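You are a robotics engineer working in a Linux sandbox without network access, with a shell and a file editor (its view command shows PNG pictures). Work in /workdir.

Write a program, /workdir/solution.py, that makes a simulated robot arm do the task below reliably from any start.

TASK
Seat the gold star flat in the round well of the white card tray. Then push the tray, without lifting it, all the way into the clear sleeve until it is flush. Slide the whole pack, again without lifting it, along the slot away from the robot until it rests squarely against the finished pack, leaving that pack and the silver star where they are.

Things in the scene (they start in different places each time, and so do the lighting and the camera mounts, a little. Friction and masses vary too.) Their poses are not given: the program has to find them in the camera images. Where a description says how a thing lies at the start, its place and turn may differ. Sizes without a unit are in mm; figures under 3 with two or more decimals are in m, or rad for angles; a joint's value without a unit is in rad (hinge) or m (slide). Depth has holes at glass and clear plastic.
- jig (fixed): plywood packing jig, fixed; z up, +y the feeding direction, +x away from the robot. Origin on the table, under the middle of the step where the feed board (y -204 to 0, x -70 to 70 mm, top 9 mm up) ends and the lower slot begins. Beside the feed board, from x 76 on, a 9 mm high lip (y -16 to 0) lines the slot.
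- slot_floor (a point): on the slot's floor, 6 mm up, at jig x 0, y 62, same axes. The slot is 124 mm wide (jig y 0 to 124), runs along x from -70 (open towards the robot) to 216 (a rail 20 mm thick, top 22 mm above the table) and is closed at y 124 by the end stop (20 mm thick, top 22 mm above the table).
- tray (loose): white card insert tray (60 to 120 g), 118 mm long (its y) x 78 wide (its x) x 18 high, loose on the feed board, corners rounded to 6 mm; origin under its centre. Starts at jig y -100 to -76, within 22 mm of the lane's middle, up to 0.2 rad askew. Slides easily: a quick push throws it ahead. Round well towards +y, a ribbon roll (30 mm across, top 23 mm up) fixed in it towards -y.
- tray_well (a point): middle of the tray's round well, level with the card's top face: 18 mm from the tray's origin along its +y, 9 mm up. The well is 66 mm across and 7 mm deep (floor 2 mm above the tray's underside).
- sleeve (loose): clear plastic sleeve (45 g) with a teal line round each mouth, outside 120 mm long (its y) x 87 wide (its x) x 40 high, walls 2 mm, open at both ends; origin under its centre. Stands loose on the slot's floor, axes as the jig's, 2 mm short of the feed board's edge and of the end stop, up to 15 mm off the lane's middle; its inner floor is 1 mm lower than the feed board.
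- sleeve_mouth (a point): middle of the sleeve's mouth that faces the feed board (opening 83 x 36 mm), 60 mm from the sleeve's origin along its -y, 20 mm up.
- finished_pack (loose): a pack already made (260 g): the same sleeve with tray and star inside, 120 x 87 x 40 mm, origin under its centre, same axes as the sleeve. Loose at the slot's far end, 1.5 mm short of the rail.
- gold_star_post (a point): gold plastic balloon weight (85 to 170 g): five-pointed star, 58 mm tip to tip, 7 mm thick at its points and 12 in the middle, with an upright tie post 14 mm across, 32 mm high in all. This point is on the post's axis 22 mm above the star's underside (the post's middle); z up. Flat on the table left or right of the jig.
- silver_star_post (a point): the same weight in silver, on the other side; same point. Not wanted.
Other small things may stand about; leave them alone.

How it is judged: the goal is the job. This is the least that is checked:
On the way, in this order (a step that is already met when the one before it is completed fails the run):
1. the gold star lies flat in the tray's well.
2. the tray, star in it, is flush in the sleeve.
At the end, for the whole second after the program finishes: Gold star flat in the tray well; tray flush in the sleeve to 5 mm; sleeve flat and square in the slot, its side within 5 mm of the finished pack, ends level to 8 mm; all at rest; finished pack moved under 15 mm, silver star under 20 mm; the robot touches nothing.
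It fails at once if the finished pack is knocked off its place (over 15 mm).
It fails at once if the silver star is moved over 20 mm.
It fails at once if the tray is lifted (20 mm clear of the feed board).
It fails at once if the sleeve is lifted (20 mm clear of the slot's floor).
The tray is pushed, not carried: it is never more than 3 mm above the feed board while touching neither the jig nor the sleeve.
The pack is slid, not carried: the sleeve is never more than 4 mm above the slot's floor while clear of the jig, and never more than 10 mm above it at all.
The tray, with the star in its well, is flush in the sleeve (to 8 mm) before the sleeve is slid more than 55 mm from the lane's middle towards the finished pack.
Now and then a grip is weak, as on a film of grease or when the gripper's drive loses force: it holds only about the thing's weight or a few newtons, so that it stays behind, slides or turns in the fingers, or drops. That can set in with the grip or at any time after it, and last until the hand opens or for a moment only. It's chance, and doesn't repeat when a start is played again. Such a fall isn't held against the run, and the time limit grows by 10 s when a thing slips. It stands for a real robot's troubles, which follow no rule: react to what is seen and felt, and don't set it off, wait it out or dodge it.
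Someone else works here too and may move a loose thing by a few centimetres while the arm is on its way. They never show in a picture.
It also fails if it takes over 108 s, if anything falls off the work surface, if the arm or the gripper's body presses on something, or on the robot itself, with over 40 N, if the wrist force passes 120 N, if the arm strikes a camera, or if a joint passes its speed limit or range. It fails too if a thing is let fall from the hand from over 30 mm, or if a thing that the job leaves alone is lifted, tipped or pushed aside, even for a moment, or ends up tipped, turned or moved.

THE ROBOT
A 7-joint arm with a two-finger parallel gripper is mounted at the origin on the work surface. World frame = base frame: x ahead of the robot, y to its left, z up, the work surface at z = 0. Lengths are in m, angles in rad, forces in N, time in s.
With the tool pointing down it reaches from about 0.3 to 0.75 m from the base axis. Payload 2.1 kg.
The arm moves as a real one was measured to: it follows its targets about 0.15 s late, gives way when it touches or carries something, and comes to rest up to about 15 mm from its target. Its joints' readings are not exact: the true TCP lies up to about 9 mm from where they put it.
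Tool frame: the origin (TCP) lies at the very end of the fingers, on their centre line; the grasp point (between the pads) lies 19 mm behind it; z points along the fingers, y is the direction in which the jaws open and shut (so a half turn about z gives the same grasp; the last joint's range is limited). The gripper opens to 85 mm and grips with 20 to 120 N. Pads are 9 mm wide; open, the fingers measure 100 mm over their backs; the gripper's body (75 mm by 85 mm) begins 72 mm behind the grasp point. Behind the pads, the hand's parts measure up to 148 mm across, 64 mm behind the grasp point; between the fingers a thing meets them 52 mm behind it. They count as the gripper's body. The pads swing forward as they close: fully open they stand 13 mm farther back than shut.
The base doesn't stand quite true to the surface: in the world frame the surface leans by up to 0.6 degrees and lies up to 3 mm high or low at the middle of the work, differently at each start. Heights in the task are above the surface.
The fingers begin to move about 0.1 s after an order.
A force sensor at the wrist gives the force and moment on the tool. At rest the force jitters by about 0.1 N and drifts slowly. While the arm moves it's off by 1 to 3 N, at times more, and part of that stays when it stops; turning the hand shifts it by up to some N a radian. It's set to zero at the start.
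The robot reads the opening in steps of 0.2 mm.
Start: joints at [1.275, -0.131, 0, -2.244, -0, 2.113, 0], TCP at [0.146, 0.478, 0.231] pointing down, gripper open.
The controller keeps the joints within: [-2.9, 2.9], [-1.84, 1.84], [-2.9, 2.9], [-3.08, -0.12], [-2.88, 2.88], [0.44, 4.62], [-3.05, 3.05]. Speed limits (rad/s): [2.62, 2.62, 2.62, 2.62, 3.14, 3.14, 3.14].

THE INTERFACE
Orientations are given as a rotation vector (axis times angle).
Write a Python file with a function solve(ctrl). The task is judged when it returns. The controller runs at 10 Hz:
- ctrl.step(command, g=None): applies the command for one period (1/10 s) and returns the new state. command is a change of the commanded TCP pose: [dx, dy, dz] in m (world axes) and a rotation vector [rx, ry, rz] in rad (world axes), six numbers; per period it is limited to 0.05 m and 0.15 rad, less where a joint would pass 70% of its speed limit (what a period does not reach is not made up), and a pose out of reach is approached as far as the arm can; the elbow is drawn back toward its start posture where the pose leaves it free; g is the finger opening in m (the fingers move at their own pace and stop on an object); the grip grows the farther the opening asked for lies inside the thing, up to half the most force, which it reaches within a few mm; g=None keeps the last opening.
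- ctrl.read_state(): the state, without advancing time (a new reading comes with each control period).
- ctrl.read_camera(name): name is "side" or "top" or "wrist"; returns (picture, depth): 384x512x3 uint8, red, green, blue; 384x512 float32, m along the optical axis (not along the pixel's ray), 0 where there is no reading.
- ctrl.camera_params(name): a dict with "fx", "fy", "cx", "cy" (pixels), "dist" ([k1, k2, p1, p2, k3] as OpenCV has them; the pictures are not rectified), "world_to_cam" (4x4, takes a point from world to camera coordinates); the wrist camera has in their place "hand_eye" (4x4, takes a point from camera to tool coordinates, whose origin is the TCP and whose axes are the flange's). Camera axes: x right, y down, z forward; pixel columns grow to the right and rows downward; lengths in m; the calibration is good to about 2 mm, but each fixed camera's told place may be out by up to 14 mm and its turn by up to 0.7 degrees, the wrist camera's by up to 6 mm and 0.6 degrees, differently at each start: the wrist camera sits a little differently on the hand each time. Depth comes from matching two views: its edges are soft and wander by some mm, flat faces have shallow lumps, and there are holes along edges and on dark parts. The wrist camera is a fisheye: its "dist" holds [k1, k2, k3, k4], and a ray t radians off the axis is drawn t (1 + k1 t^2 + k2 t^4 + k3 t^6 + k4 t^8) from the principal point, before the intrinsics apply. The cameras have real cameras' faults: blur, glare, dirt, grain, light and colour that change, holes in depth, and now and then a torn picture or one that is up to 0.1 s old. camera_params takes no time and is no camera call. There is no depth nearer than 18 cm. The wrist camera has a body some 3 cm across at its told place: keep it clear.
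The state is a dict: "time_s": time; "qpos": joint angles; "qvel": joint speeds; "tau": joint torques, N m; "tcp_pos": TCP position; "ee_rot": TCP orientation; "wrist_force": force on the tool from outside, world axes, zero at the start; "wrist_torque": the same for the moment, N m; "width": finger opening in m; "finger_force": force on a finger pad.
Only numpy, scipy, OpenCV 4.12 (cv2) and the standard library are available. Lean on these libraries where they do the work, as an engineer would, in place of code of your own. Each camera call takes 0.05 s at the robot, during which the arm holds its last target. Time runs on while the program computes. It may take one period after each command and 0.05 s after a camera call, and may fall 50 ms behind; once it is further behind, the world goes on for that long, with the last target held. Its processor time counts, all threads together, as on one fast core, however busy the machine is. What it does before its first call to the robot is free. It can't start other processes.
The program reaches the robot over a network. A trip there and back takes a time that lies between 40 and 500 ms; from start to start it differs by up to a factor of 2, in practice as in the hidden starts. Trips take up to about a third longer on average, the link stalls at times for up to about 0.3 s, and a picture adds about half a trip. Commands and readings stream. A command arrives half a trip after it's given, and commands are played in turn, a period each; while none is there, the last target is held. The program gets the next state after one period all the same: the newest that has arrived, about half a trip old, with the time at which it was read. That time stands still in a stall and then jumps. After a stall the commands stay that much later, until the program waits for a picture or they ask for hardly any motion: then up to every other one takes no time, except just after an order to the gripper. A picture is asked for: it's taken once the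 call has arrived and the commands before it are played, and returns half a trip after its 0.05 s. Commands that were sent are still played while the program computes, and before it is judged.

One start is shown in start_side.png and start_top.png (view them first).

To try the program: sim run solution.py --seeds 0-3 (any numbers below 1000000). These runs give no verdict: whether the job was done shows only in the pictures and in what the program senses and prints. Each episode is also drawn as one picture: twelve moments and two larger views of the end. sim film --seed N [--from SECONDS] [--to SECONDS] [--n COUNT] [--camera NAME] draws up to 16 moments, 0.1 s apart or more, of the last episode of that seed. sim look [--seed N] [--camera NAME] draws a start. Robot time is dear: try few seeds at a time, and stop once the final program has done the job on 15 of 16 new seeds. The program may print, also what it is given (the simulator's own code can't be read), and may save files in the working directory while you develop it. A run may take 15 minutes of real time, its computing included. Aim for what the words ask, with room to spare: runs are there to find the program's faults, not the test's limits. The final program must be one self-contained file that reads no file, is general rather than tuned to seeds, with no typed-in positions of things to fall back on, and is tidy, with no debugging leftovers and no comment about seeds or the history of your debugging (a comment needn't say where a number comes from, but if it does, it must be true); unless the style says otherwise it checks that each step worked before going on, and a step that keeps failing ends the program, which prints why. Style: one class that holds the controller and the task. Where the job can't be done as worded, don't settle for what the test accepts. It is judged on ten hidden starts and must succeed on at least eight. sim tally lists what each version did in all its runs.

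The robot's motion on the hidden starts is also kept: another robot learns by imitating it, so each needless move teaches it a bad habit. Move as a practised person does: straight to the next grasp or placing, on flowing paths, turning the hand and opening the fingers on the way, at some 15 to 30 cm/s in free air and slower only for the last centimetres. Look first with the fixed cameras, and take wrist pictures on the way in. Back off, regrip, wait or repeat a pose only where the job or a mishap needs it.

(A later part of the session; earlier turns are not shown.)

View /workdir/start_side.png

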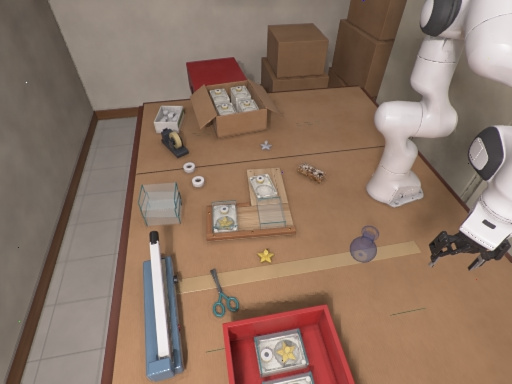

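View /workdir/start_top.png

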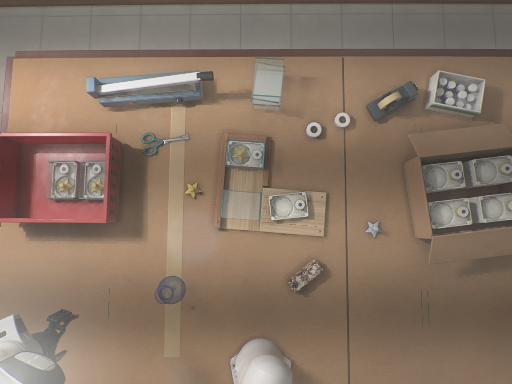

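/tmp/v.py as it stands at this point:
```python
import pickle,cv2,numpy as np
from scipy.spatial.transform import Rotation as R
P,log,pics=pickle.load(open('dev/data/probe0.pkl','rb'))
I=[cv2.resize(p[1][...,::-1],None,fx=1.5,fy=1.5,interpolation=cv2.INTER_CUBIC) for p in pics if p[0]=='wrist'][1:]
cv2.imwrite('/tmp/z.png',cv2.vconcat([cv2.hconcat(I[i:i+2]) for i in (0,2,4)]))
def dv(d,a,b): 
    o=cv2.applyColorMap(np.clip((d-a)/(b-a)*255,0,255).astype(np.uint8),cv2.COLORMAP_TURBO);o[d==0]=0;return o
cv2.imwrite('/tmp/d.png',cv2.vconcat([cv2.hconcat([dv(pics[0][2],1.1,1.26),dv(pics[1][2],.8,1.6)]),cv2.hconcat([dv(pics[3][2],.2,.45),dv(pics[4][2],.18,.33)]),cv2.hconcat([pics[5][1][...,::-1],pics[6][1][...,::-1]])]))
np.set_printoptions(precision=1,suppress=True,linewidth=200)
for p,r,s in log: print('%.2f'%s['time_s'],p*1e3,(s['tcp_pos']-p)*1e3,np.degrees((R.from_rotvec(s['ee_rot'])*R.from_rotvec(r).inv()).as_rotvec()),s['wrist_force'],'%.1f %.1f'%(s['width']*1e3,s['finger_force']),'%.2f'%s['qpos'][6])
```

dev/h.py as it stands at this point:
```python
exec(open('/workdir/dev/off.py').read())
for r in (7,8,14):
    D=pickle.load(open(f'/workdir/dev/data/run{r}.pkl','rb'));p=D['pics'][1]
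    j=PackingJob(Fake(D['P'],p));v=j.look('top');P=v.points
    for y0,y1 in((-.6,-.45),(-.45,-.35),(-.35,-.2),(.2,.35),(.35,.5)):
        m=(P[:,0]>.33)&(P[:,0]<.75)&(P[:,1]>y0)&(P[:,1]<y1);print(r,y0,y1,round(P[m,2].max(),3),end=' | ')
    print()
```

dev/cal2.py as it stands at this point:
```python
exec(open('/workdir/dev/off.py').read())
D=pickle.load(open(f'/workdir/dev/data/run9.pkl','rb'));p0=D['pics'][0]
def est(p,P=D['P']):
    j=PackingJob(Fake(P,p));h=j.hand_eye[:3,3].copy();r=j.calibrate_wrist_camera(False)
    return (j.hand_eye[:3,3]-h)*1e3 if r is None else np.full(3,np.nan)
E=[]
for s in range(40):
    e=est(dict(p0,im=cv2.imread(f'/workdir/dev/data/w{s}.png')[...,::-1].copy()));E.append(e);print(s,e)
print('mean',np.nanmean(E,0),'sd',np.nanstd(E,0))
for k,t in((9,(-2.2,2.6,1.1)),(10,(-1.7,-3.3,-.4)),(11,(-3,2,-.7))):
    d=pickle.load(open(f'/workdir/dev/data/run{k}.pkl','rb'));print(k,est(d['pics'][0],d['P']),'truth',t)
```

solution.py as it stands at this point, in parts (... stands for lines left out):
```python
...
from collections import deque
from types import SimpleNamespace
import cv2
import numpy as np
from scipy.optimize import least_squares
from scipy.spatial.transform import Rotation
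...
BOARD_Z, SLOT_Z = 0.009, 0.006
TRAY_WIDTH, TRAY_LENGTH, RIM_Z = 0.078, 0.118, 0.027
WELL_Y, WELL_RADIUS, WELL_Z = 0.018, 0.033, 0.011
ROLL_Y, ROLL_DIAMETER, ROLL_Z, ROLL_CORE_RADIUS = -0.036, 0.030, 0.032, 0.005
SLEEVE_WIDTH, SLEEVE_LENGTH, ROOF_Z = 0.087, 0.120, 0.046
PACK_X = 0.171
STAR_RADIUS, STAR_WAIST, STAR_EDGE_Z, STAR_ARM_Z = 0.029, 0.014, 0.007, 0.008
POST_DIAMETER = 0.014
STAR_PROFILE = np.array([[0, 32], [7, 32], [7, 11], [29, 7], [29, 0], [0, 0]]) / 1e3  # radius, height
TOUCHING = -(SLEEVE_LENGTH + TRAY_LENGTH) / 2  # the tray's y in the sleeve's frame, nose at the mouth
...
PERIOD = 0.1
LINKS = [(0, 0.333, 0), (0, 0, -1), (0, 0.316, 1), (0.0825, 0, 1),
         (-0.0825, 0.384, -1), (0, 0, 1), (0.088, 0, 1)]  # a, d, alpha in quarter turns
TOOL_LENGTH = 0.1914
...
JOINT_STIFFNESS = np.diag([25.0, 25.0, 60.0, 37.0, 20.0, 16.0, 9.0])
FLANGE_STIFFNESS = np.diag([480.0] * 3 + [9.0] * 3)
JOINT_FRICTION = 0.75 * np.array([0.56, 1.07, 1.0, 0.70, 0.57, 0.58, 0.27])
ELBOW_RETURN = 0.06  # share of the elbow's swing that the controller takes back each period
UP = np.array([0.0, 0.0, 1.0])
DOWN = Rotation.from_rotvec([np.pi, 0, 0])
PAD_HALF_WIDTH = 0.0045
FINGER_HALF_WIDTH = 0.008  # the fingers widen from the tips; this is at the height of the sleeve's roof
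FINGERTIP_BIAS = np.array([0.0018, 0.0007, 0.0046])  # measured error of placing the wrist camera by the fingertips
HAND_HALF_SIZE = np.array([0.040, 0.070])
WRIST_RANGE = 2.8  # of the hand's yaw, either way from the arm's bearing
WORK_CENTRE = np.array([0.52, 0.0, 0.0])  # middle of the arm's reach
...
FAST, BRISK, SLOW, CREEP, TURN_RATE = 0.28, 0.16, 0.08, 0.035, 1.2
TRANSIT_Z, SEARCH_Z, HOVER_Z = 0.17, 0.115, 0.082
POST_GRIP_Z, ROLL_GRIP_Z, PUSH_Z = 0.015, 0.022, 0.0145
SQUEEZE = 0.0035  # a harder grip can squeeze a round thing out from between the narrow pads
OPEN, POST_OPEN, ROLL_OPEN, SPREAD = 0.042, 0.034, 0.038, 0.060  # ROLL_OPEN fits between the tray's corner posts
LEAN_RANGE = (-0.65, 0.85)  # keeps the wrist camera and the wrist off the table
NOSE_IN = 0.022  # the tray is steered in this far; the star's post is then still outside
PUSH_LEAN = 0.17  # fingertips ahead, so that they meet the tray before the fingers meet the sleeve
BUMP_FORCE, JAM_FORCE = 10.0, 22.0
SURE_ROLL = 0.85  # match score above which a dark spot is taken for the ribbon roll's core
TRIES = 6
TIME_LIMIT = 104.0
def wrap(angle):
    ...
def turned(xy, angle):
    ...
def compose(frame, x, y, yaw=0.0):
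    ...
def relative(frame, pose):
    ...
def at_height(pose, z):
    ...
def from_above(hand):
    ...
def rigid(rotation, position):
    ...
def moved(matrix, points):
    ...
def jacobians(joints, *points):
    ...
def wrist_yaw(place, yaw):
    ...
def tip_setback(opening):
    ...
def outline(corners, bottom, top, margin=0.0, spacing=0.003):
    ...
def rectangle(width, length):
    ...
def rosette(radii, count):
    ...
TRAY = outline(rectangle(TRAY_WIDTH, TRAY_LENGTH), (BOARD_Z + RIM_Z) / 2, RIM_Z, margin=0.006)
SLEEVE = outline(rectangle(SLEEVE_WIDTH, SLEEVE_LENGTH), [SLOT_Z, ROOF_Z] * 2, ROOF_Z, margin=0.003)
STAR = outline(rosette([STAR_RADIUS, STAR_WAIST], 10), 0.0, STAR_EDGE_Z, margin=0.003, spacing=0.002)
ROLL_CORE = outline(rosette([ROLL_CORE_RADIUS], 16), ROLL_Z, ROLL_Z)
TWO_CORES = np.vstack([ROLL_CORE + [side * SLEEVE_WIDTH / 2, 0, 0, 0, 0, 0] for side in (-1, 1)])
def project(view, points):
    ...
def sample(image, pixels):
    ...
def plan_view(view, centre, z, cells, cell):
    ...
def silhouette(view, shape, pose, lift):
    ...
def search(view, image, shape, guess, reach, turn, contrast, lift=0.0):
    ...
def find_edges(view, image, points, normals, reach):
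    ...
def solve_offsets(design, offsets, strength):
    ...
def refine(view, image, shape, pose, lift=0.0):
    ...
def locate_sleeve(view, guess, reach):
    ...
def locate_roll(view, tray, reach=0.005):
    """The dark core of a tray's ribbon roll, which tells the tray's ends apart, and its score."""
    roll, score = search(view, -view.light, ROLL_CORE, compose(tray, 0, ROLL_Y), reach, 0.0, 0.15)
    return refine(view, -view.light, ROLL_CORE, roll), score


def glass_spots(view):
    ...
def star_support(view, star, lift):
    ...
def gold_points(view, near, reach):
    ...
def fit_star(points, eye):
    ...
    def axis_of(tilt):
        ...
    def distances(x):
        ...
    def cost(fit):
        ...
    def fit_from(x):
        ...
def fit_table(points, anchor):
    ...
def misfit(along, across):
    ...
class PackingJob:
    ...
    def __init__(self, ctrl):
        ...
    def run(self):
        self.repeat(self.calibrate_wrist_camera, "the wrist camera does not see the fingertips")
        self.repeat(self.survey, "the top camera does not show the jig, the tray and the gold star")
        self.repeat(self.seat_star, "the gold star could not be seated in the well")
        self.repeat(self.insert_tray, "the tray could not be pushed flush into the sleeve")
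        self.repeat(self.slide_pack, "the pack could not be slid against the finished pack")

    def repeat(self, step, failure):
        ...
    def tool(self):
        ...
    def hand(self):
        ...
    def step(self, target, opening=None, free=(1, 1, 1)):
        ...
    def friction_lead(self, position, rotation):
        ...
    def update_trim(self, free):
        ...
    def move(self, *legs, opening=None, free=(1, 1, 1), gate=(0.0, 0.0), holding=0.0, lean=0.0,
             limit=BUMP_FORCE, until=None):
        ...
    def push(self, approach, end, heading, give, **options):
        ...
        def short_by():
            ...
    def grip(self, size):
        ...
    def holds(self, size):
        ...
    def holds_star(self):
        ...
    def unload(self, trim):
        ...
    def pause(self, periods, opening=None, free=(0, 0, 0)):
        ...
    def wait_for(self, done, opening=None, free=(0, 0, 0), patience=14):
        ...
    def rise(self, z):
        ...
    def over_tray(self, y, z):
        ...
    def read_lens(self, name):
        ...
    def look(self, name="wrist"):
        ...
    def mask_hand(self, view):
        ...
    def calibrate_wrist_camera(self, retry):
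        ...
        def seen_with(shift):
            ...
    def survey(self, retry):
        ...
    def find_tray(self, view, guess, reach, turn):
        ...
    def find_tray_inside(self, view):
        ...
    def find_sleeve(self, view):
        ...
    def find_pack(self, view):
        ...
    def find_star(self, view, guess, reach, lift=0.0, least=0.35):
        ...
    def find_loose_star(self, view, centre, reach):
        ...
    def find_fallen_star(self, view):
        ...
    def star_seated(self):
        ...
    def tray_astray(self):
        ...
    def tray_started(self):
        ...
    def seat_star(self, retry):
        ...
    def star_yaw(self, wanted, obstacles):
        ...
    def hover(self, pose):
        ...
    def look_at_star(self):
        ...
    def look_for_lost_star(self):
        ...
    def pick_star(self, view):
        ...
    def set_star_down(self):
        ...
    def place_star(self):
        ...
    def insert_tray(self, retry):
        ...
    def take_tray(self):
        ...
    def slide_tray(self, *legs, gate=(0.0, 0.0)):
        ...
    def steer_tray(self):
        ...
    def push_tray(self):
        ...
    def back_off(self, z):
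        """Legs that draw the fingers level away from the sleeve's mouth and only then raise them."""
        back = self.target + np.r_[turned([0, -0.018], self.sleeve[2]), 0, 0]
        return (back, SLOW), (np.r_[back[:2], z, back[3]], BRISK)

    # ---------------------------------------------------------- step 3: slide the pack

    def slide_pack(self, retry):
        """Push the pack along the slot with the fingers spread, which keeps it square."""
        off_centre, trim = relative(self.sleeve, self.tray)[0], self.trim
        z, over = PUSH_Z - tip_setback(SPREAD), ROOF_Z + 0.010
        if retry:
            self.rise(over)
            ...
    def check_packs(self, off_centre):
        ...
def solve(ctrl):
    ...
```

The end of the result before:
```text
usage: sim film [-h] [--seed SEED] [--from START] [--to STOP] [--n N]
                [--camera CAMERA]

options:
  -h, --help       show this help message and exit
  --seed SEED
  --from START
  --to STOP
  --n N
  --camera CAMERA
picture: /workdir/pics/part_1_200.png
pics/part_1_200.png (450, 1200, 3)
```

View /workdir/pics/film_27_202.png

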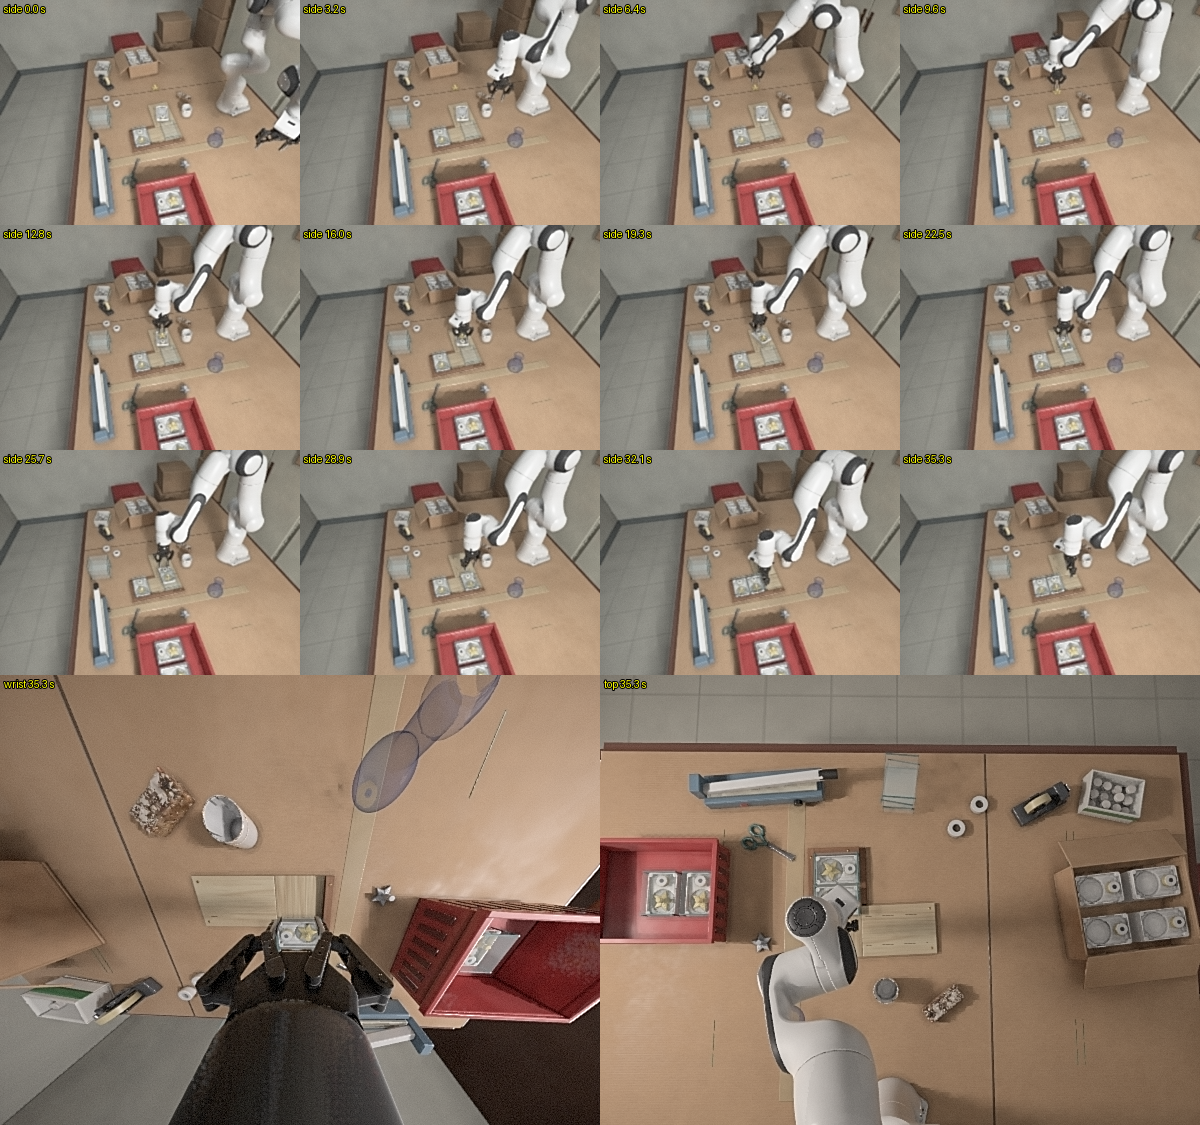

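```bash
cd /workdir; sim run solution.py --seeds 204-207 | grep -v drawn
```

```text
seed 204: ran (33.37 s, 0.73 s of it while the program computed)
  peaks (forces smoothed over 0.04 s; joint_speed as a share of its limit): {'wrist_N': 13.14, 'joint_speed': 0.34}
  printed:
    6.2 s: the star was not brought to the tray
seed 205: ran (29.57 s, 0.59 s of it while the program computed)
  peaks (forces smoothed over 0.04 s; joint_speed as a share of its limit): {'wrist_N': 16.76, 'joint_speed': 0.32}; upsets: ['gold_star was moved 21 mm at 2.0 s']
seed 206: ran (33.32 s, 0.65 s of it while the program computed)
  peaks (forces smoothed over 0.04 s; joint_speed as a share of its limit): {'wrist_N': 10.44, 'joint_speed': 0.37}; upsets: ['gold_star was moved 22 mm at 2.9 s']
seed 207: ran (3.06 s, 0.05 s of it while the program computed)
  peaks (forces smoothed over 0.04 s; joint_speed as a share of its limit): {'wrist_N': 0.03, 'joint_speed': 0.0}
  printed:
    0.3 s: the fingertips are not clear in the picture
    0.6 s: the fingertips are not clear in the picture
    0.8 s: the fingertips are not clear in the picture
    1.1 s: the fingertips are not clear in the picture
    1.4 s: the fingertips are not clear in the picture
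    1.7 s: the fingertips are not clear in the picture
    Stopped: the wrist camera does not see the fingertips
4 run
```

```bash
cd /workdir; f=$(sim look --seed 207 --camera wrist | sed 's/picture: //'); cp $f dev/data/w207.png; python3 -c "
import cv2;im=cv2.imread('dev/data/w207.png');cv2.imwrite('/tmp/z.png',cv2.vconcat([cv2.resize(im,(1024,768)),cv2.resize(im[190:270,176:336],(1024,512),interpolation=cv2.INTER_CUBIC)]))"; sim film --seed 204 --from 4.6 --to 7.6 --n 8 --camera wrist; sed -n '/def calibrate_wrist/,/def survey/p' solution.py
```

View /tmp/z.png

```text
picture: /workdir/pics/part_2_204.png
    def calibrate_wrist_camera(self, retry):
        """Correct the wrist camera's told place by where it sees the open fingertips."""
        view = self.look()
        view.clear[:] = 1.0
        inner, tip = self.state["width"] / 2, -tip_setback(self.state["width"])
        rows = []
        for side in (-1, 1):
            rows += [[PAD_HALF_WIDTH, side * inner, tip - back, 0, -side, 0] for back in np.linspace(0.004, 0.034, 12)]
            rows += [[-PAD_HALF_WIDTH, side * (inner + y), tip, -1, 0, 0] for y in np.linspace(0.0015, 0.005, 6)]
        points, normals = np.hsplit(np.array(rows), 2)

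        def seen_with(shift):
            return SimpleNamespace(lens=view.lens, clear=view.clear,
                                   pose=rigid(Rotation.identity(), shift) @ self.hand_eye)

        grid = np.mgrid[-8:9:2, -8:9:2, -8:9:2].reshape(3, 1, -1).T / 1e3
        outside, inside = (sample(view.light, project(seen_with(np.zeros(3)), points + gap * normals - grid))
                           for gap in (0.002, -0.002))
        contrast = np.tanh((outside - inside) / 0.6).mean(axis=1)
        if contrast.max() < 0.3:
            return "the fingertips are not clear in the picture"
        shift = grid[contrast.argmax(), 0]
        for reach in (0.004, 0.003, 0.003):
            camera = seen_with(shift)
            edges = find_edges(camera, -cv2.exp(view.light), points, normals, reach)
            across = np.cross(points - camera.pose[:3, 3], np.where(normals[:, :1], [0, 1, 0], [0, 0, 1]))
            shift = shift + solve_offsets(-across / np.sum(across * normals, axis=1)[:, None], *edges)
        self.hand_eye = seen_with(shift - FINGERTIP_BIAS).pose
        return None

    def survey(self, retry):
```

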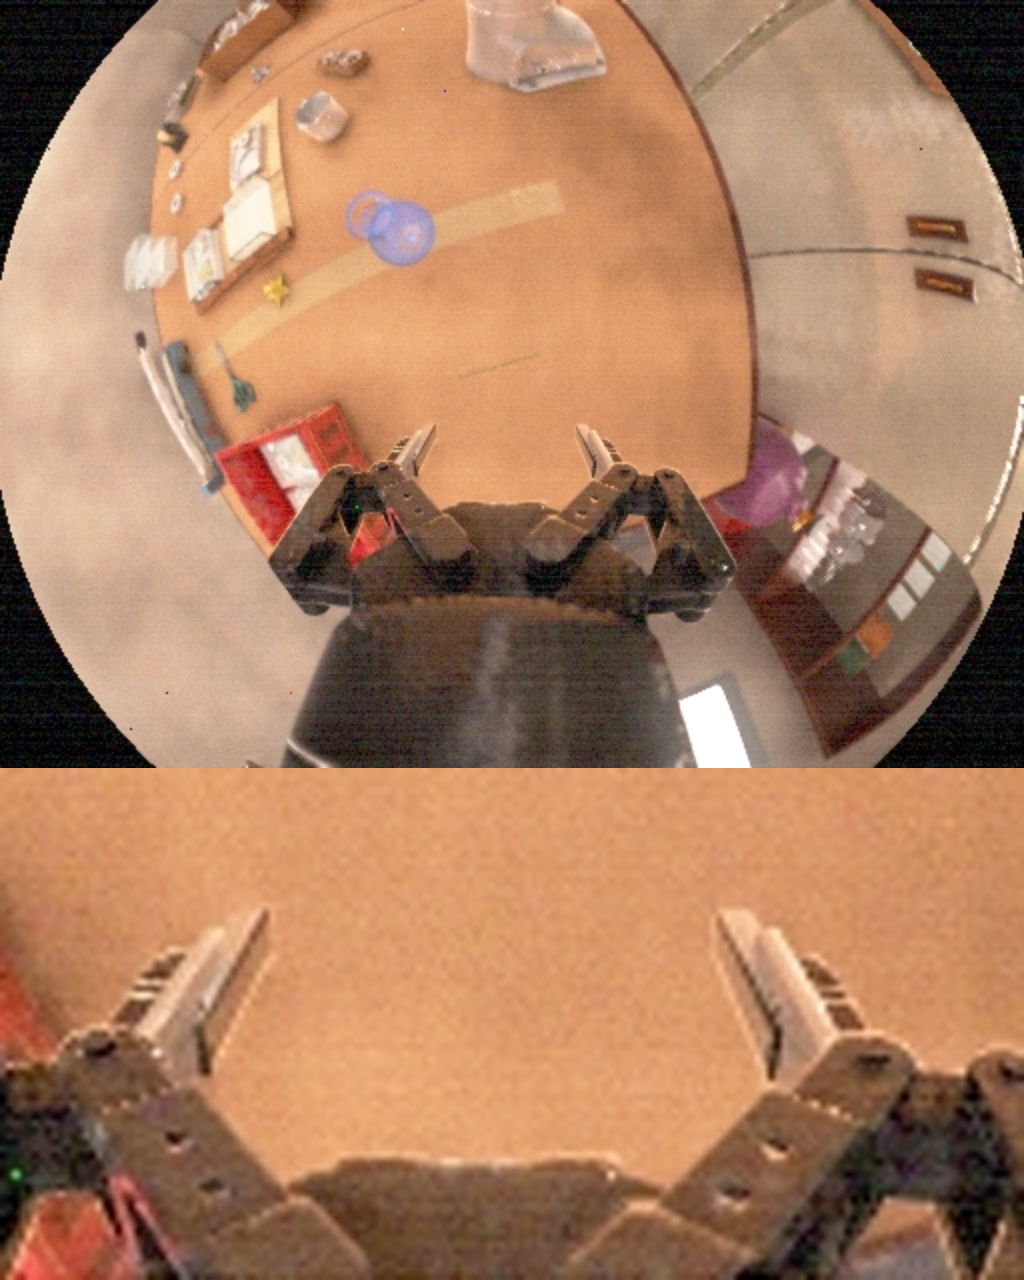

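```bash
cd /workdir; for s in $(seq 40 139); do f=$(sim look --seed $s --camera wrist | sed 's/picture: //'); mv $f dev/data/w$s.png; done
cat > dev/cal3.py <<'E'
exec(open('/workdir/dev/off.py').read())
import inspect,textwrap
D=pickle.load(open(f'/workdir/dev/data/run9.pkl','rb'));p0=D['pics'][0]
src=textwrap.dedent(inspect.getsource(PackingJob.calibrate_wrist_camera))
src=src.replace('view = self.look()','view = self.look(); view.light = view.light - K*view.pale').replace('if contrast.max() < 0.3:','self.c=contrast.max()\n    if False:')
f=Fake(D['P'],p0);j=PackingJob(f);h0=j.hand_eye.copy()
seeds=list(range(140))+[207];R={}
for K in (0,.5,1,1.5):
    g=dict(vars(S),K=K);exec(src,g);E=[]
    for s in seeds:
        f.pic=dict(p0,im=cv2.imread(f'/workdir/dev/data/w{s}.png')[...,::-1].copy());j.hand_eye=h0.copy();g['calibrate_wrist_camera'](j,False)
        E.append(np.r_[(j.hand_eye-h0)[:3,3]*1e3,j.c])
    E=R[K]=np.array(E)
    print(K,'mean',E[:,:3].mean(0),'sd',E[:,:3].std(0).round(2).tolist(),'max',np.abs(E[:,:3]-E[:,:3].mean(0)).max(0),'contrast low',np.sort(E[:,3])[:6].round(2).tolist(),'207',E[-1],'err',(E[:3,:3]-[(-2.2,2.6,1.1),(-1.7,-3.3,-.4),(-3,2,-.7)]).round(1).tolist())
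d=R[1][:,:3]-R[0][:,:3];print('diff',d.mean(0),d.std(0))
for i in np.argsort(-np.abs(d-d.mean(0)).max(1))[:8]: print(seeds[i],R[0][i],R[.5][i],R[1][i])
pickle.dump(R,open('/tmp/R.pkl','wb'))
E
python3 dev/cal3.py
```

View /workdir/pics/part_2_204.png

```text
0 mean [ 0.6  0.2 -1.1] sd [2.83, 2.42, 3.37] max [ 8.2  7.1 23.9] contrast low [0.24, 0.56, 0.57, 0.58, 0.59, 0.6] 207 [ 8.9 -1.5 22.8  0.2] err [[0.2, -0.1, 1.4], [0.3, 0.2, 1.4], [-0.9, -0.5, -1.0]]
0.5 mean [ 0.6  0.2 -1. ] sd [2.84, 2.41, 3.51] max [ 8.3  7.1 22.8] contrast low [0.29, 0.42, 0.55, 0.57, 0.57, 0.59] 207 [ 8.9 -1.5 21.8  0.3] err [[0.3, -0.1, 1.8], [0.3, 0.2, 1.4], [-0.9, -0.5, -1.0]]
1 mean [ 0.7  0.2 -0.9] sd [2.92, 2.39, 3.7] max [ 8.2  7.  22.1] contrast low [0.23, 0.26, 0.33, 0.39, 0.44, 0.56] 207 [ 8.8 -1.7 21.2  0.3] err [[3.2, -1.5, 11.7], [0.3, 0.1, 1.4], [-0.9, -0.6, -1.0]]
1.5 mean [ 0.5  0.2 -1.4] sd [2.87, 2.54, 4.32] max [10.4 10.7 23.5] contrast low [0.1, 0.11, 0.27, 0.33, 0.37, 0.39] 207 [11.  -3.1 16.3  0.4] err [[6.1, -0.0, 15.6], [0.2, 0.1, 1.2], [-1.0, -0.6, -1.2]]
diff [ 0.  -0.   0.1] [0.6 0.2 1.6]
24 [ 5.3 -3.8 -1.5  0.7] [ 5.5 -3.8 -1.1  0.5] [ 8.1 -2.1 12.8  0.3]
0 [-2.   2.5  2.5  0.7] [-1.9  2.5  2.9  0.6] [ 1.   1.1 12.8  0.4]
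120 [ 2.1 -2.3 -0.6  0.6] [ 4.7 -0.9 12.4  0.4] [ 8.  -2.4  4.7  0.2]
207 [ 8.9 -1.5 22.8  0.2] [ 8.9 -1.5 21.8  0.3] [ 8.8 -1.7 21.2  0.3]
71 [-1.3  0.6 -1.1  0.7] [-1.2  0.6 -0.7  0.6] [-1.   0.5  0.6  0.6]
98 [ 1.  -1.3  1.4  0.8] [ 0.9 -1.3  1.2  0.8] [ 0.8 -1.4  0.9  0.8]
23 [-0.7  1.   4.9  0.8] [-0.5  1.   5.3  0.7] [-0.5  1.   5.6  0.6]
42 [ 0.3 -1.3 -0.8  0.7] [ 0.2 -1.4 -0.9  0.7] [ 0.1 -1.4 -1.2  0.8]
```

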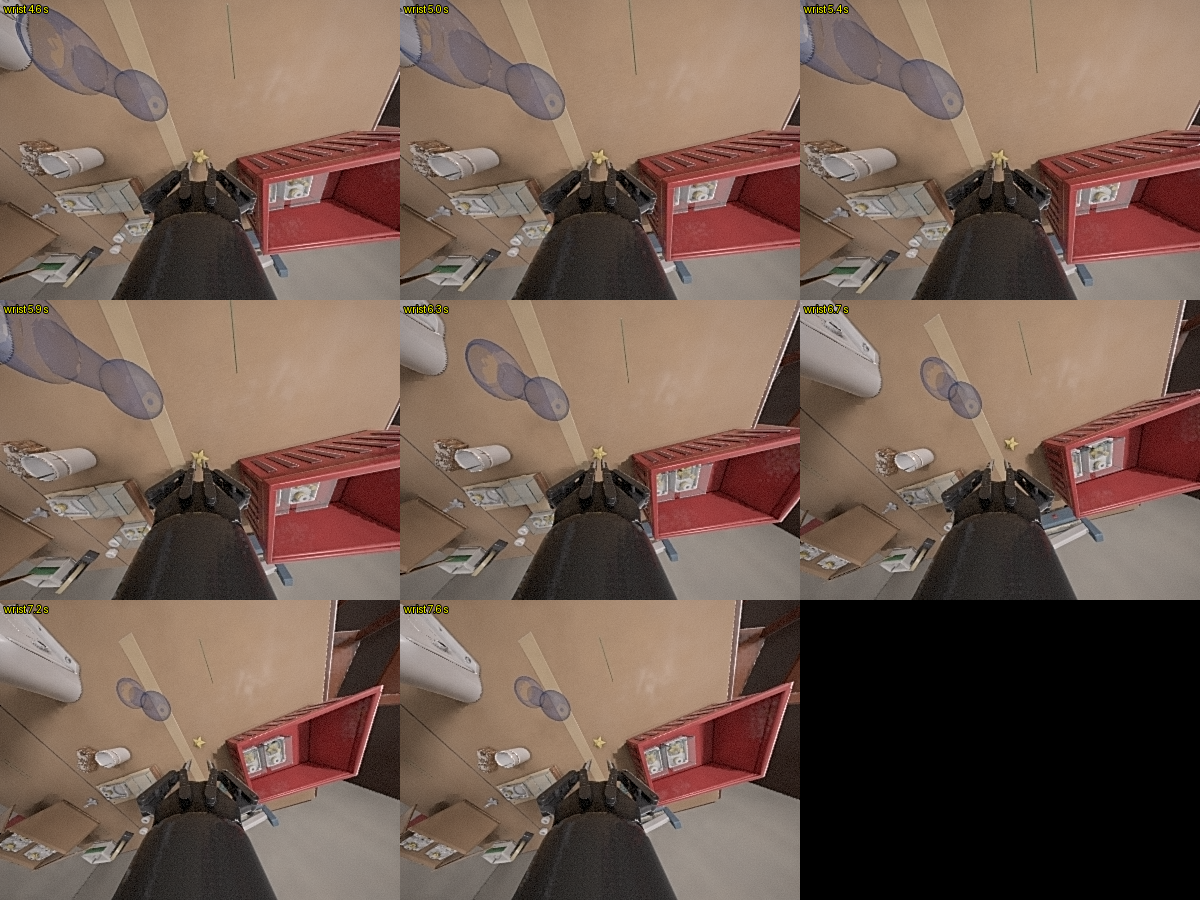

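```bash
cd /workdir; cat > dev/cal4.py <<'E'
exec(open('/workdir/dev/off.py').read())
import inspect,textwrap
D=pickle.load(open(f'/workdir/dev/data/run9.pkl','rb'));p0=D['pics'][0]
src=textwrap.dedent(inspect.getsource(PackingJob.calibrate_wrist_camera))
src=src.replace('    grid = np.mgrid','''    gap = project(seen_with(np.zeros(3)), (points + 0.012 * normals)[None])
    d = np.hypot(view.light - np.median(sample(view.light, gap)), W*(view.pale - np.median(sample(view.pale, gap))))
    view.light = np.float32(-np.tanh(d / T)); self.L=view.light
    grid = np.mgrid''').replace('if contrast.max() < 0.3:','self.c=contrast.max()\n    if False:').replace('-cv2.exp(view.light)','-view.light')
f=Fake(D['P'],p0);j=PackingJob(f);h0=j.hand_eye.copy()
seeds=list(range(140))+[207];R0=pickle.load(open('/tmp/R.pkl','rb'))[0]
I=[cv2.imread(f'/workdir/dev/data/w{s}.png')[...,::-1].copy() for s in seeds]
for W,T in ((1,.3),(1.5,.3),(1,.5),(1.5,.5),(2,.5),(1.5,.8)):
    g=dict(vars(S),W=W,T=T);exec(src,g);E=[]
    for im in I:
        f.pic=dict(p0,im=im);j.hand_eye=h0.copy();g['calibrate_wrist_camera'](j,False)
        E.append(np.r_[(j.hand_eye-h0)[:3,3]*1e3,j.c])
    E=np.array(E);d=(E-R0)[:-1,:3];m=np.median(d,0)
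    print(W,T,'diff',m,'sd',d.std(0).round(2).tolist(),'max',np.abs(d-m).max(0),'own sd',E[:-1,:3].std(0).round(2).tolist(),'low',np.sort(E[:,3])[:4].round(2).tolist(),'207',E[-1,:3]-m,round(E[-1,3],2),'err',(E[:3,:3]-m-[(-2.2,2.6,1.1),(-1.7,-3.3,-.4),(-3,2,-.7)]).round(1).tolist())
print(R0[:-1,:3].std(0).round(2).tolist(),R0[:-1,:3].mean(0).round(2).tolist())
E
python3 dev/cal4.py
```

```text
1 0.3 diff [-0.7 -0.  -2.1] sd [0.46, 0.19, 1.11] max [2.1 0.8 4.7] own sd [2.76, 2.43, 2.66] low [0.57, 0.64, 0.66, 0.66] 207 [ 9.6 -2.1  8.5] 0.64 err [[-0.0, -0.2, 0.2], [-1.7, -0.6, -2.1], [-0.8, -0.5, -1.4]]
1.5 0.3 diff [-0.9 -0.  -2.8] sd [0.67, 0.44, 1.48] max [2.1 1.1 4.4] own sd [2.84, 2.4, 2.77] low [0.57, 0.65, 0.67, 0.67] 207 [ 6.5 -4.3  1.2] 0.65 err [[-0.0, -0.2, -0.1], [-1.7, -0.6, -1.8], [-0.7, -0.5, -1.1]]
1 0.5 diff [-0.2 -0.  -0.5] sd [0.22, 0.1, 0.55] max [2.  0.9 3.1] own sd [2.73, 2.42, 2.72] low [0.5, 0.58, 0.64, 0.64] 207 [ 9.4 -2.   8.6] 0.5 err [[-0.0, -0.1, 0.9], [0.4, 0.4, 1.8], [-0.8, -0.5, -1.2]]
1.5 0.5 diff [-0.2 -0.  -0.6] sd [0.56, 0.28, 1.2] max [2.1 0.9 4.3] own sd [2.8, 2.43, 2.76] low [0.53, 0.6, 0.63, 0.65] 207 [ 9.6 -2.1  8.8] 0.53 err [[-0.1, -0.2, -0.1], [-1.6, -0.7, -2.2], [-0.7, -0.5, -1.2]]
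2 0.5 diff [-0.3 -0.  -1. ] sd [0.76, 0.5, 1.6] max [2.1 1.1 4.4] own sd [2.86, 2.41, 2.9] low [0.55, 0.61, 0.62, 0.69] 207 [ 6.1 -4.4  0. ] 0.55 err [[-0.2, -0.2, -0.8], [-1.7, -0.7, -2.3], [-0.6, -0.5, -1.1]]
1.5 0.8 diff [ 0.2 -0.   0.5] sd [0.44, 0.21, 0.98] max [2.2 1.  4.2] own sd [2.75, 2.43, 2.72] low [0.39, 0.54, 0.55, 0.59] 207 [ 9.5 -2.   9.1] 0.39 err [[-0.2, -0.1, 0.3], [-1.6, -0.7, -2.3], [-0.7, -0.4, -0.7]]
[2.75, 2.42, 2.7] [0.58, 0.23, -1.24]
```

```bash
cd /workdir; cat > dev/cal5.py <<'E'
exec(open('/workdir/dev/off.py').read())
import inspect,textwrap
D=pickle.load(open(f'/workdir/dev/data/run9.pkl','rb'));p0=D['pics'][0]
base=textwrap.dedent(inspect.getsource(PackingJob.calibrate_wrist_camera)).replace('.T / 1e3','.T / 1e3 + FINGERTIP_BIAS').replace('if contrast.max() < 0.3:','self.c=contrast.max();self.L=view.light\n    if False:')
src=base.replace('    grid = np.mgrid','''    gap = project(seen_with(np.zeros(3)), (points + 0.014 * normals)[None])
    d = np.hypot(view.light - np.median(sample(view.light, gap)), W*(view.pale - np.median(sample(view.pale, gap))))
    view.light = np.float32(-np.tanh(d / T))
    grid = np.mgrid''').replace('-cv2.exp(view.light)','-view.light')
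f=Fake(D['P'],p0);j=PackingJob(f);h0=j.hand_eye.copy()
seeds=list(range(140))+[207];R0=pickle.load(open('/tmp/R.pkl','rb'))[0]
I=[cv2.imread(f'/workdir/dev/data/w{s}.png')[...,::-1].copy() for s in seeds];O=[]
for code,W,T in ((base,0,0),(src,1,.5),(src,1,.3),(src,1.25,.4),(src,1.5,.3),(src,2,.5)):
    g=dict(vars(S),W=W,T=T);exec(code,g);E=[]
    for im in I:
        f.pic=dict(p0,im=im);j.hand_eye=h0.copy();g['calibrate_wrist_camera'](j,False)
        E.append(np.r_[(j.hand_eye-h0)[:3,3]*1e3,j.c])
    E=np.array(E);d=(E-R0)[:-1,:3];m=np.median(d,0)
    print(W,T,'diff',m,'sd',d.std(0).round(2).tolist(),'max',np.abs(d-m).max(0),'low',np.sort(E[:,3])[:4].round(2).tolist(),'207',E[-1,:3]-m,round(E[-1,3],2))
    H=j.hand_eye.copy();H[:3,3]+=FINGERTIP_BIAS
    v=SimpleNamespace(lens=j.lenses['wrist'],pose=H);w=.04265
    U=project(v,np.array([[.0045,s*w,-.013-b] for s in(-1,1) for b in np.linspace(0,.036,10)]+[[-.0045,s*(w+y),-.013] for s in(-1,1) for y in np.linspace(0,.007,5)]))
    row=[]
    for o in (im[...,::-1],cv2.cvtColor(cv2.normalize(j.L,None,0,255,cv2.NORM_MINMAX).astype(np.uint8),cv2.COLOR_GRAY2BGR)):
        o=cv2.resize(o,None,fx=7,fy=7,interpolation=cv2.INTER_CUBIC)
        for u in U: cv2.circle(o,(int((u[0]+.5)*7),int((u[1]+.5)*7)),2,(0,0,255),-1)
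        row.append(o[205*7:245*7,190*7:320*7])
    O.append(cv2.hconcat(row))
cv2.imwrite('/tmp/z.png',cv2.vconcat(O))
E
python3 dev/cal5.py
```

View /tmp/z.png

```text
0 0 diff [0. 0. 0.] sd [0.02, 0.01, 0.06] max [0.1 0.  0.2] low [0.32, 0.55, 0.59, 0.6] 207 [ 8.9 -1.4 23.2] 0.32
1 0.5 diff [-0.2 -0.  -0.5] sd [0.21, 0.1, 0.55] max [1.9 0.8 2.9] low [0.56, 0.58, 0.64, 0.66] 207 [ 9.4 -2.   8.5] 0.56
1 0.3 diff [-0.7 -0.  -2.1] sd [0.45, 0.19, 1.1] max [2.1 0.8 4.3] low [0.55, 0.66, 0.67, 0.69] 207 [ 9.6 -2.1  8.5] 0.67
1.25 0.4 diff [-0.4 -0.  -1.3] sd [0.49, 0.23, 1.08] max [2.  0.9 4.1] low [0.59, 0.62, 0.66, 0.68] 207 [ 9.6 -2.   8.5] 0.62
1.5 0.3 diff [-1.  -0.  -2.8] sd [0.66, 0.44, 1.47] max [2.  1.1 4.1] low [0.58, 0.66, 0.68, 0.69] 207 [ 6.5 -4.3  1.1] 0.69
2 0.5 diff [-0.3 -0.  -1. ] sd [0.76, 0.51, 1.61] max [2.1 1.1 4.4] low [0.62, 0.62, 0.64, 0.68] 207 [ 6.1 -4.4  0. ] 0.62
```

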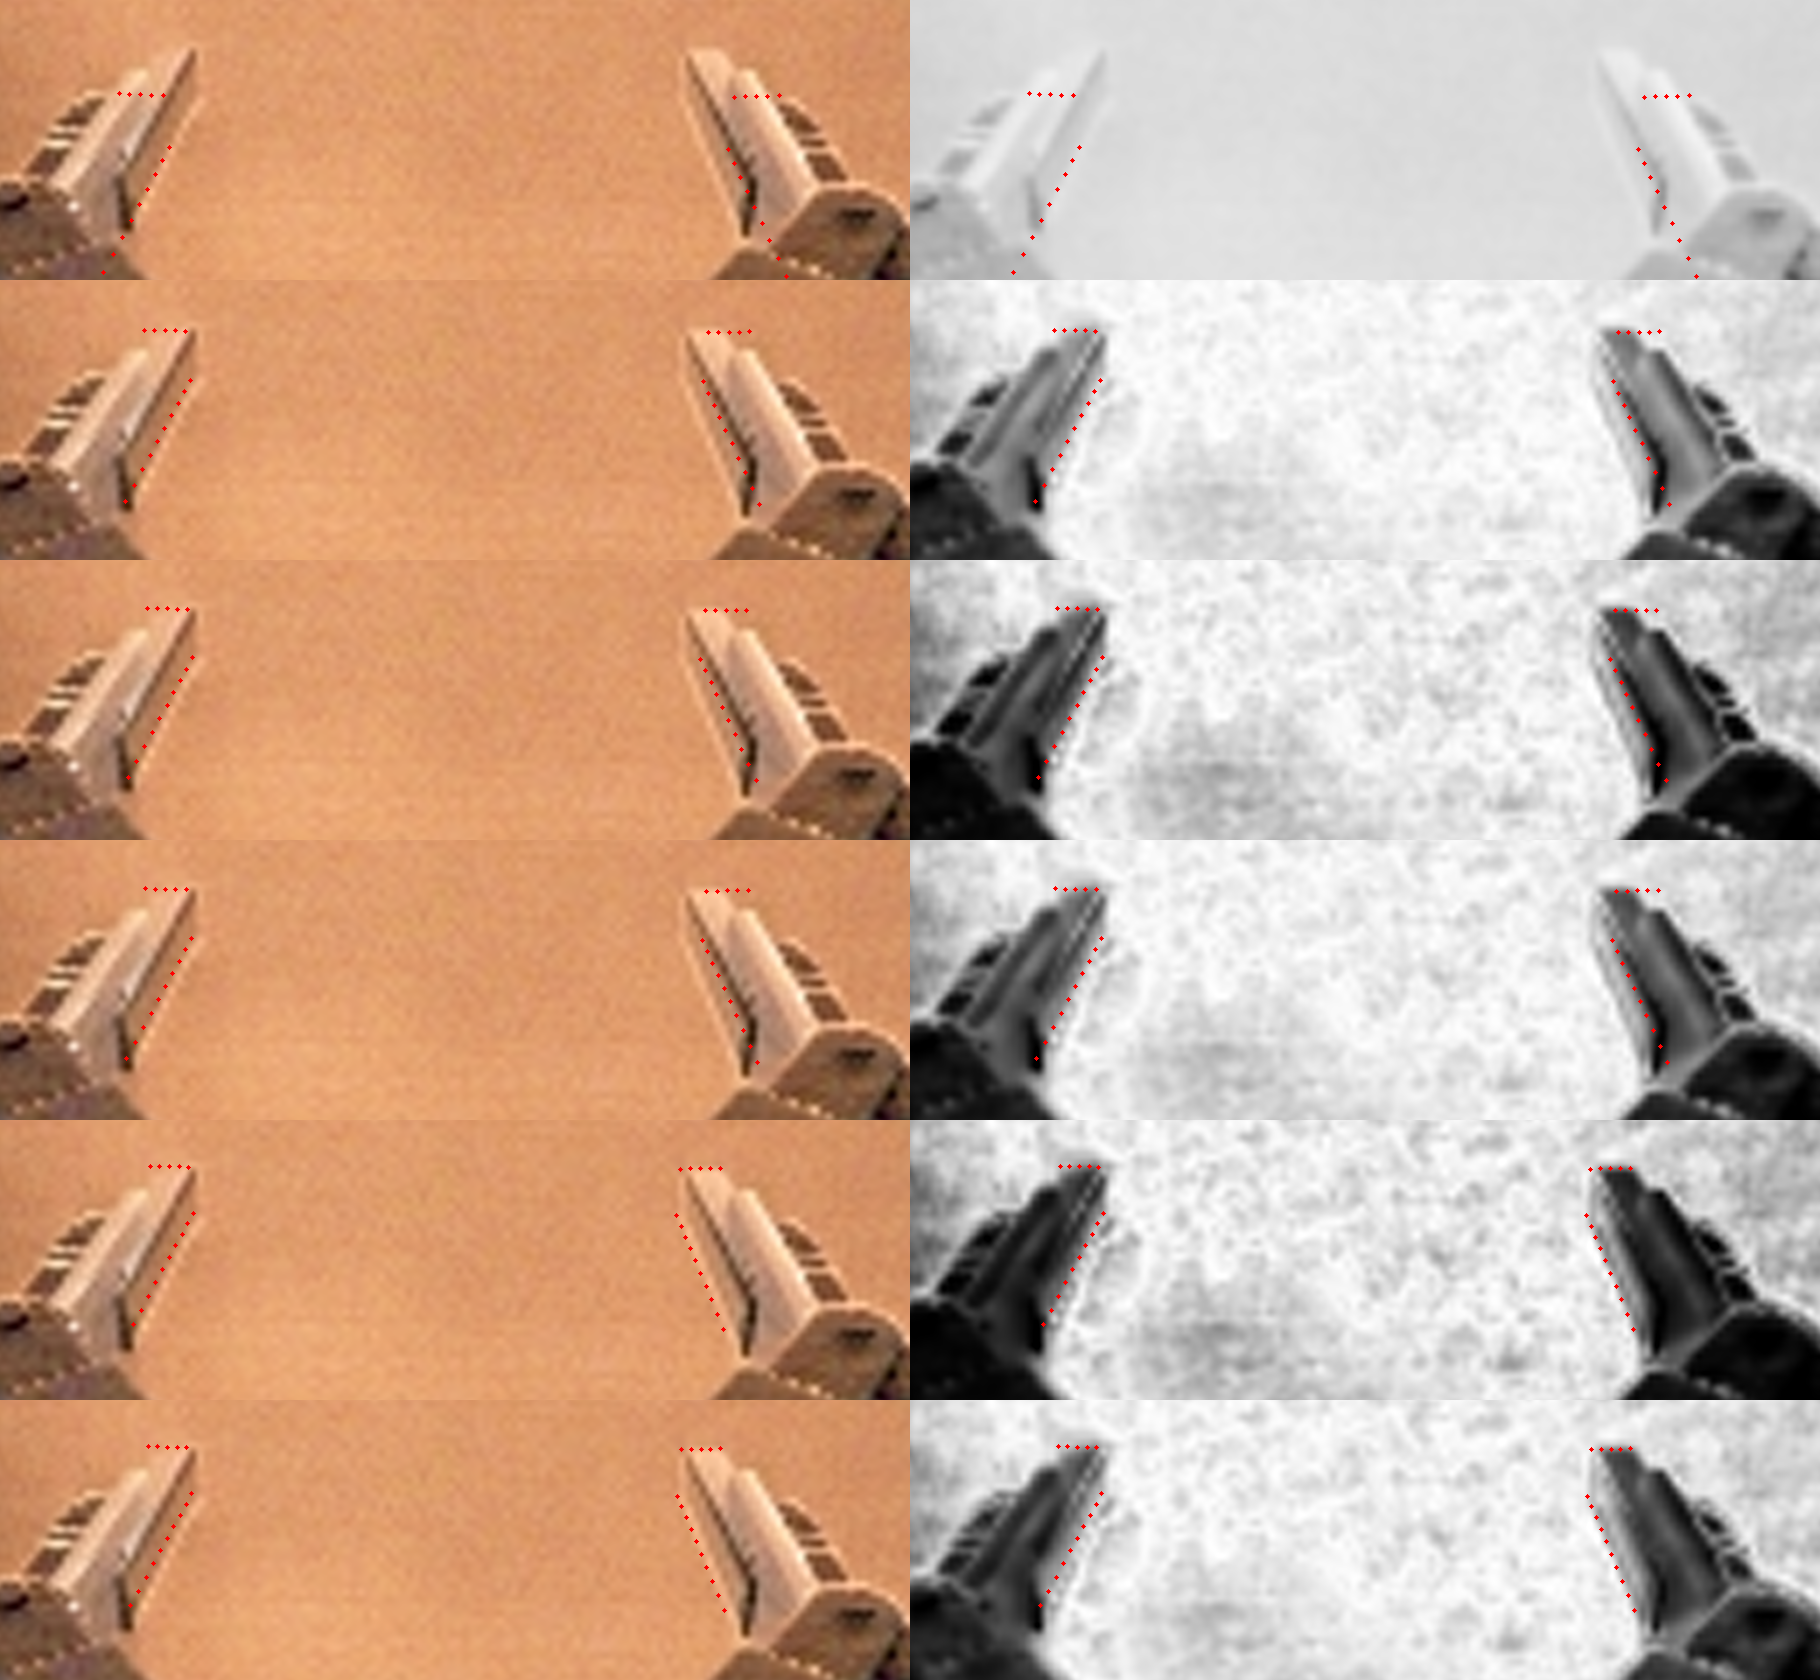

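```bash
cd /workdir; cp solution.py dev/v9.py; python3 - <<'E'
s=open('solution.py').read()
def R(a,b):
    global s
    assert s.count(a)==1,(s.count(a),a)
    s=s.replace(a,b)
R('''        grid = np.mgrid[-8:9:2, -8:9:2, -8:9:2].reshape(3, 1, -1).T / 1e3
        outside, inside = (sample(view.light, project(seen_with(np.zeros(3)), points + gap * normals - grid))
                           for gap in (0.002, -0.002))
''','''        told, image = seen_with(np.zeros(3)), view.light
        if retry:  # well-lit fingers are no darker than the table, but they differ from it in colour
            beside = project(told, (points + 0.014 * normals)[None])
            light, pale = (channel - np.median(sample(channel, beside)) for channel in (view.light, view.pale))
            image = -np.tanh(np.hypot(2 * light, 4 * pale))
        grid = np.mgrid[-8:9:2, -8:9:2, -8:9:2].reshape(3, 1, -1).T / 1e3 + FINGERTIP_BIAS
        outside, inside = (sample(image, project(told, points + gap * normals - grid)) for gap in (0.002, -0.002))
''')
R('if contrast.max() < 0.3:','if contrast.max() < 0.45:')
R('-cv2.exp(view.light), points','-cv2.exp(image), points')
open('solution.py','w').write(s)
E
cat > dev/cal6.py <<'E'
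exec(open('/workdir/dev/off.py').read())
D=pickle.load(open(f'/workdir/dev/data/run9.pkl','rb'));p0=D['pics'][0]
f=Fake(D['P'],p0);j=PackingJob(f);h0=j.hand_eye.copy();R0=pickle.load(open('/tmp/R.pkl','rb'))[0]
for retry in(False,True):
    E=[];bad=[]
    for s in list(range(140))+[207]:
        f.pic=dict(p0,im=cv2.imread(f'/workdir/dev/data/w{s}.png')[...,::-1].copy());j.hand_eye=h0.copy()
        if j.calibrate_wrist_camera(retry):bad.append(s)
        E.append((j.hand_eye-h0)[:3,3]*1e3)
    d=(E-R0[:,:3])[:-1];print(retry,bad,d.mean(0),d.std(0),np.abs(d).max(0),E[-1])
E
python3 dev/cal6.py
cat > dev/margins.py <<'E'
exec(open('/workdir/dev/off.py').read())
sc=[];_s=S.search
def s2(*a,**k):
    r=_s(*a,**k);sc.append(round(r[1],2));return r
S.search=s2
for r in (1,4,5,6,7,8,12,13,14,17,19,20,21):
    D=pickle.load(open(f'/workdir/dev/data/run{r}.pkl','rb'));P=D['pics'];ev=D['ev']
    def job(i):
        j=PackingJob(Fake(D['P'],P[i]));j.hand_eye=P[i]['hand_eye']
        for k,v in P[i]['know'].items():setattr(j,k,v.copy() if v.ndim else v.item())
        return j
    out=[]
    j=job(1);sc.clear();j.survey(False);out.append(('top',sc[0],max(sc[1:3]),'tray',sc[3],'roll',sc[5:7],'star',sc[-1]))
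    i=[e[2] for e in ev if e[0]=='slide_pack'][0]-1
    j=job(i);v=j.look();sc.clear();j.find_sleeve(v);j.find_pack(v);j.find_tray_inside(v);out.append(('flush s,p,roll',*sc))
    i=[e[2] for e in ev if e[0]=='push_tray'][0]-1
    j=job(i);v=j.look();sc.clear();j.find_tray(v,j.tray,.03,.2);j.find_sleeve(v);out.append(('mouth t,r,s',*sc))
    i=[e[2] for e in ev if e[0]=='take_tray'][0]-1
    j=job(i);v=j.look();sc.clear();j.find_tray(v,j.tray,.02,.15);j.find_star(v,compose(j.tray,0,WELL_Y),.015,WELL_Z,.25);out.append(('seat t,r,star',*sc))
    j=job(i-1);v=j.look();h=j.hand();sc.clear();j.find_star(v,np.r_[h[:2],0],.012,h[2]-.015,.2);j.find_tray(v,j.tray,.06,.45);out.append(('hand star,t',*sc[:2]))
    j=job(2);v=j.look();sc.clear();j.find_star(v,j.star,.07);out.append(('hover',*sc))
    if P[-1]['name']=='side':
        j=job(-1);sc.clear();j.check_packs(0);out.append(('side',*sc[1:]))
    print(r,' | '.join(' '.join(map(str,o)) for o in out))
E
python3 dev/margins.py
```

```text
False [207] [-0.  0.  0.] [0.  0.  0.1] [0.1 0.  0.2] [0. 0. 0.]
True [] [-1.3 -0.1 -3.3] [0.8 0.6 1.7] [2.8 1.2 6.5] [ 5.6 -4.4 -1.6]
1 top 0.93 0.92 tray 0.97 roll [0.95, 0.0] star 0.74 | flush s,p,roll 0.8 0.84 0.96 | mouth t,r,s 0.78 0.98 0.92 | seat t,r,star 0.59 0.97 0.76 | hand star,t 0.63 0.56 | hover 0.68
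4 top 0.89 0.87 tray 0.96 roll [0.0, 0.93] star 0.64 | flush s,p,roll 0.77 0.78 0.95 | mouth t,r,s 0.75 0.97 0.86 | seat t,r,star 0.59 0.91 0.67 | hand star,t 0.56 0.59 | hover 0.65 | side 0.79 0.81
5 top 0.94 0.93 tray 0.93 roll [0.93, 0.0] star 0.71 | flush s,p,roll 0.8 0.88 0.96 | mouth t,r,s 0.71 0.97 0.91 | seat t,r,star 0.6 0.95 0.74 | hand star,t 0.58 0.67 | hover 0.69 | side 0.78 0.88
6 top 0.93 0.91 tray 0.97 roll [0.95, 0.01] star 0.78 | flush s,p,roll 0.75 0.84 0.92 | mouth t,r,s 0.8 0.95 0.81 | seat t,r,star 0.58 0.94 0.82 | hand star,t 0.53 0.7 | hover 0.78 | side 0.88 0.88
7 top 0.92 0.92 tray 0.96 roll [0.95, 0.0] star 0.75 | flush s,p,roll 0.83 0.82 0.96 | mouth t,r,s 0.75 0.96 0.8 | seat t,r,star 0.47 0.95 0.58 | hand star,t 0.54 0.67 | hover 0.7 | side 0.85 0.82
8 top 0.93 0.93 tray 0.97 roll [0.95, 0.0] star 0.74 | flush s,p,roll 0.8 0.83 0.95 | mouth t,r,s 0.78 0.95 0.9 | seat t,r,star 0.59 0.96 0.8 | hand star,t 0.53 0.72 | hover 0.67 | side 0.79 0.77
12 top 0.93 0.93 tray 0.97 roll [0.95, 0.0] star 0.74 | flush s,p,roll 0.79 0.81 0.95 | mouth t,r,s 0.77 0.96 0.89 | seat t,r,star 0.43 0.96 0.7 | hand star,t 0.59 0.53 | hover 0.71 | side 0.82 0.76
13 top 0.92 0.91 tray 0.95 roll [0.0, 0.95] star 0.77 | flush s,p,roll 0.79 0.84 0.96 | mouth t,r,s 0.78 0.97 0.91 | seat t,r,star 0.4 0.94 0.73 | hand star,t 0.62 0.76 | hover 0.76 | side 0.87 0.87
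14 top 0.91 0.91 tray 0.97 roll [0.0, 0.96] star 0.73 | flush s,p,roll 0.78 0.86 0.95 | mouth t,r,s 0.77 0.97 0.88 | seat t,r,star 0.41 0.89 0.69 | hand star,t 0.57 0.65 | hover 0.64 | side 0.86 0.9
17 top 0.91 0.92 tray 0.98 roll [0.95, 0.02] star 0.78 | flush s,p,roll 0.78 0.84 0.96 | mouth t,r,s 0.81 0.97 0.84 | seat t,r,star 0.44 0.95 0.73 | hand star,t 0.48 0.68 | hover 0.83 | side 0.85 0.85
19 top 0.89 0.87 tray 0.96 roll [0.0, 0.93] star 0.64 | flush s,p,roll 0.77 0.8 0.95 | mouth t,r,s 0.78 0.97 0.9 | seat t,r,star 0.41 0.9 0.63 | hand star,t 0.56 0.6 | hover 0.65 | side 0.88 0.91
20 top 0.92 0.92 tray 0.97 roll [0.01, 0.95] star 0.78 | flush s,p,roll 0.77 0.86 0.97 | mouth t,r,s 0.79 0.97 0.84 | seat t,r,star 0.94 0.96 0.74 | hand star,t 0.66 0.42 | hover 0.73 | side 0.88 0.88
21 top 0.92 0.93 tray 0.98 roll [0.95, 0.0] star 0.72 | flush s,p,roll 0.78 0.84 0.94 | mouth t,r,s 0.76 0.97 0.91 | seat t,r,star 0.42 0.96 0.78 | hand star,t 0.56 0.73 | hover 0.77 | side 0.81 0.88
```

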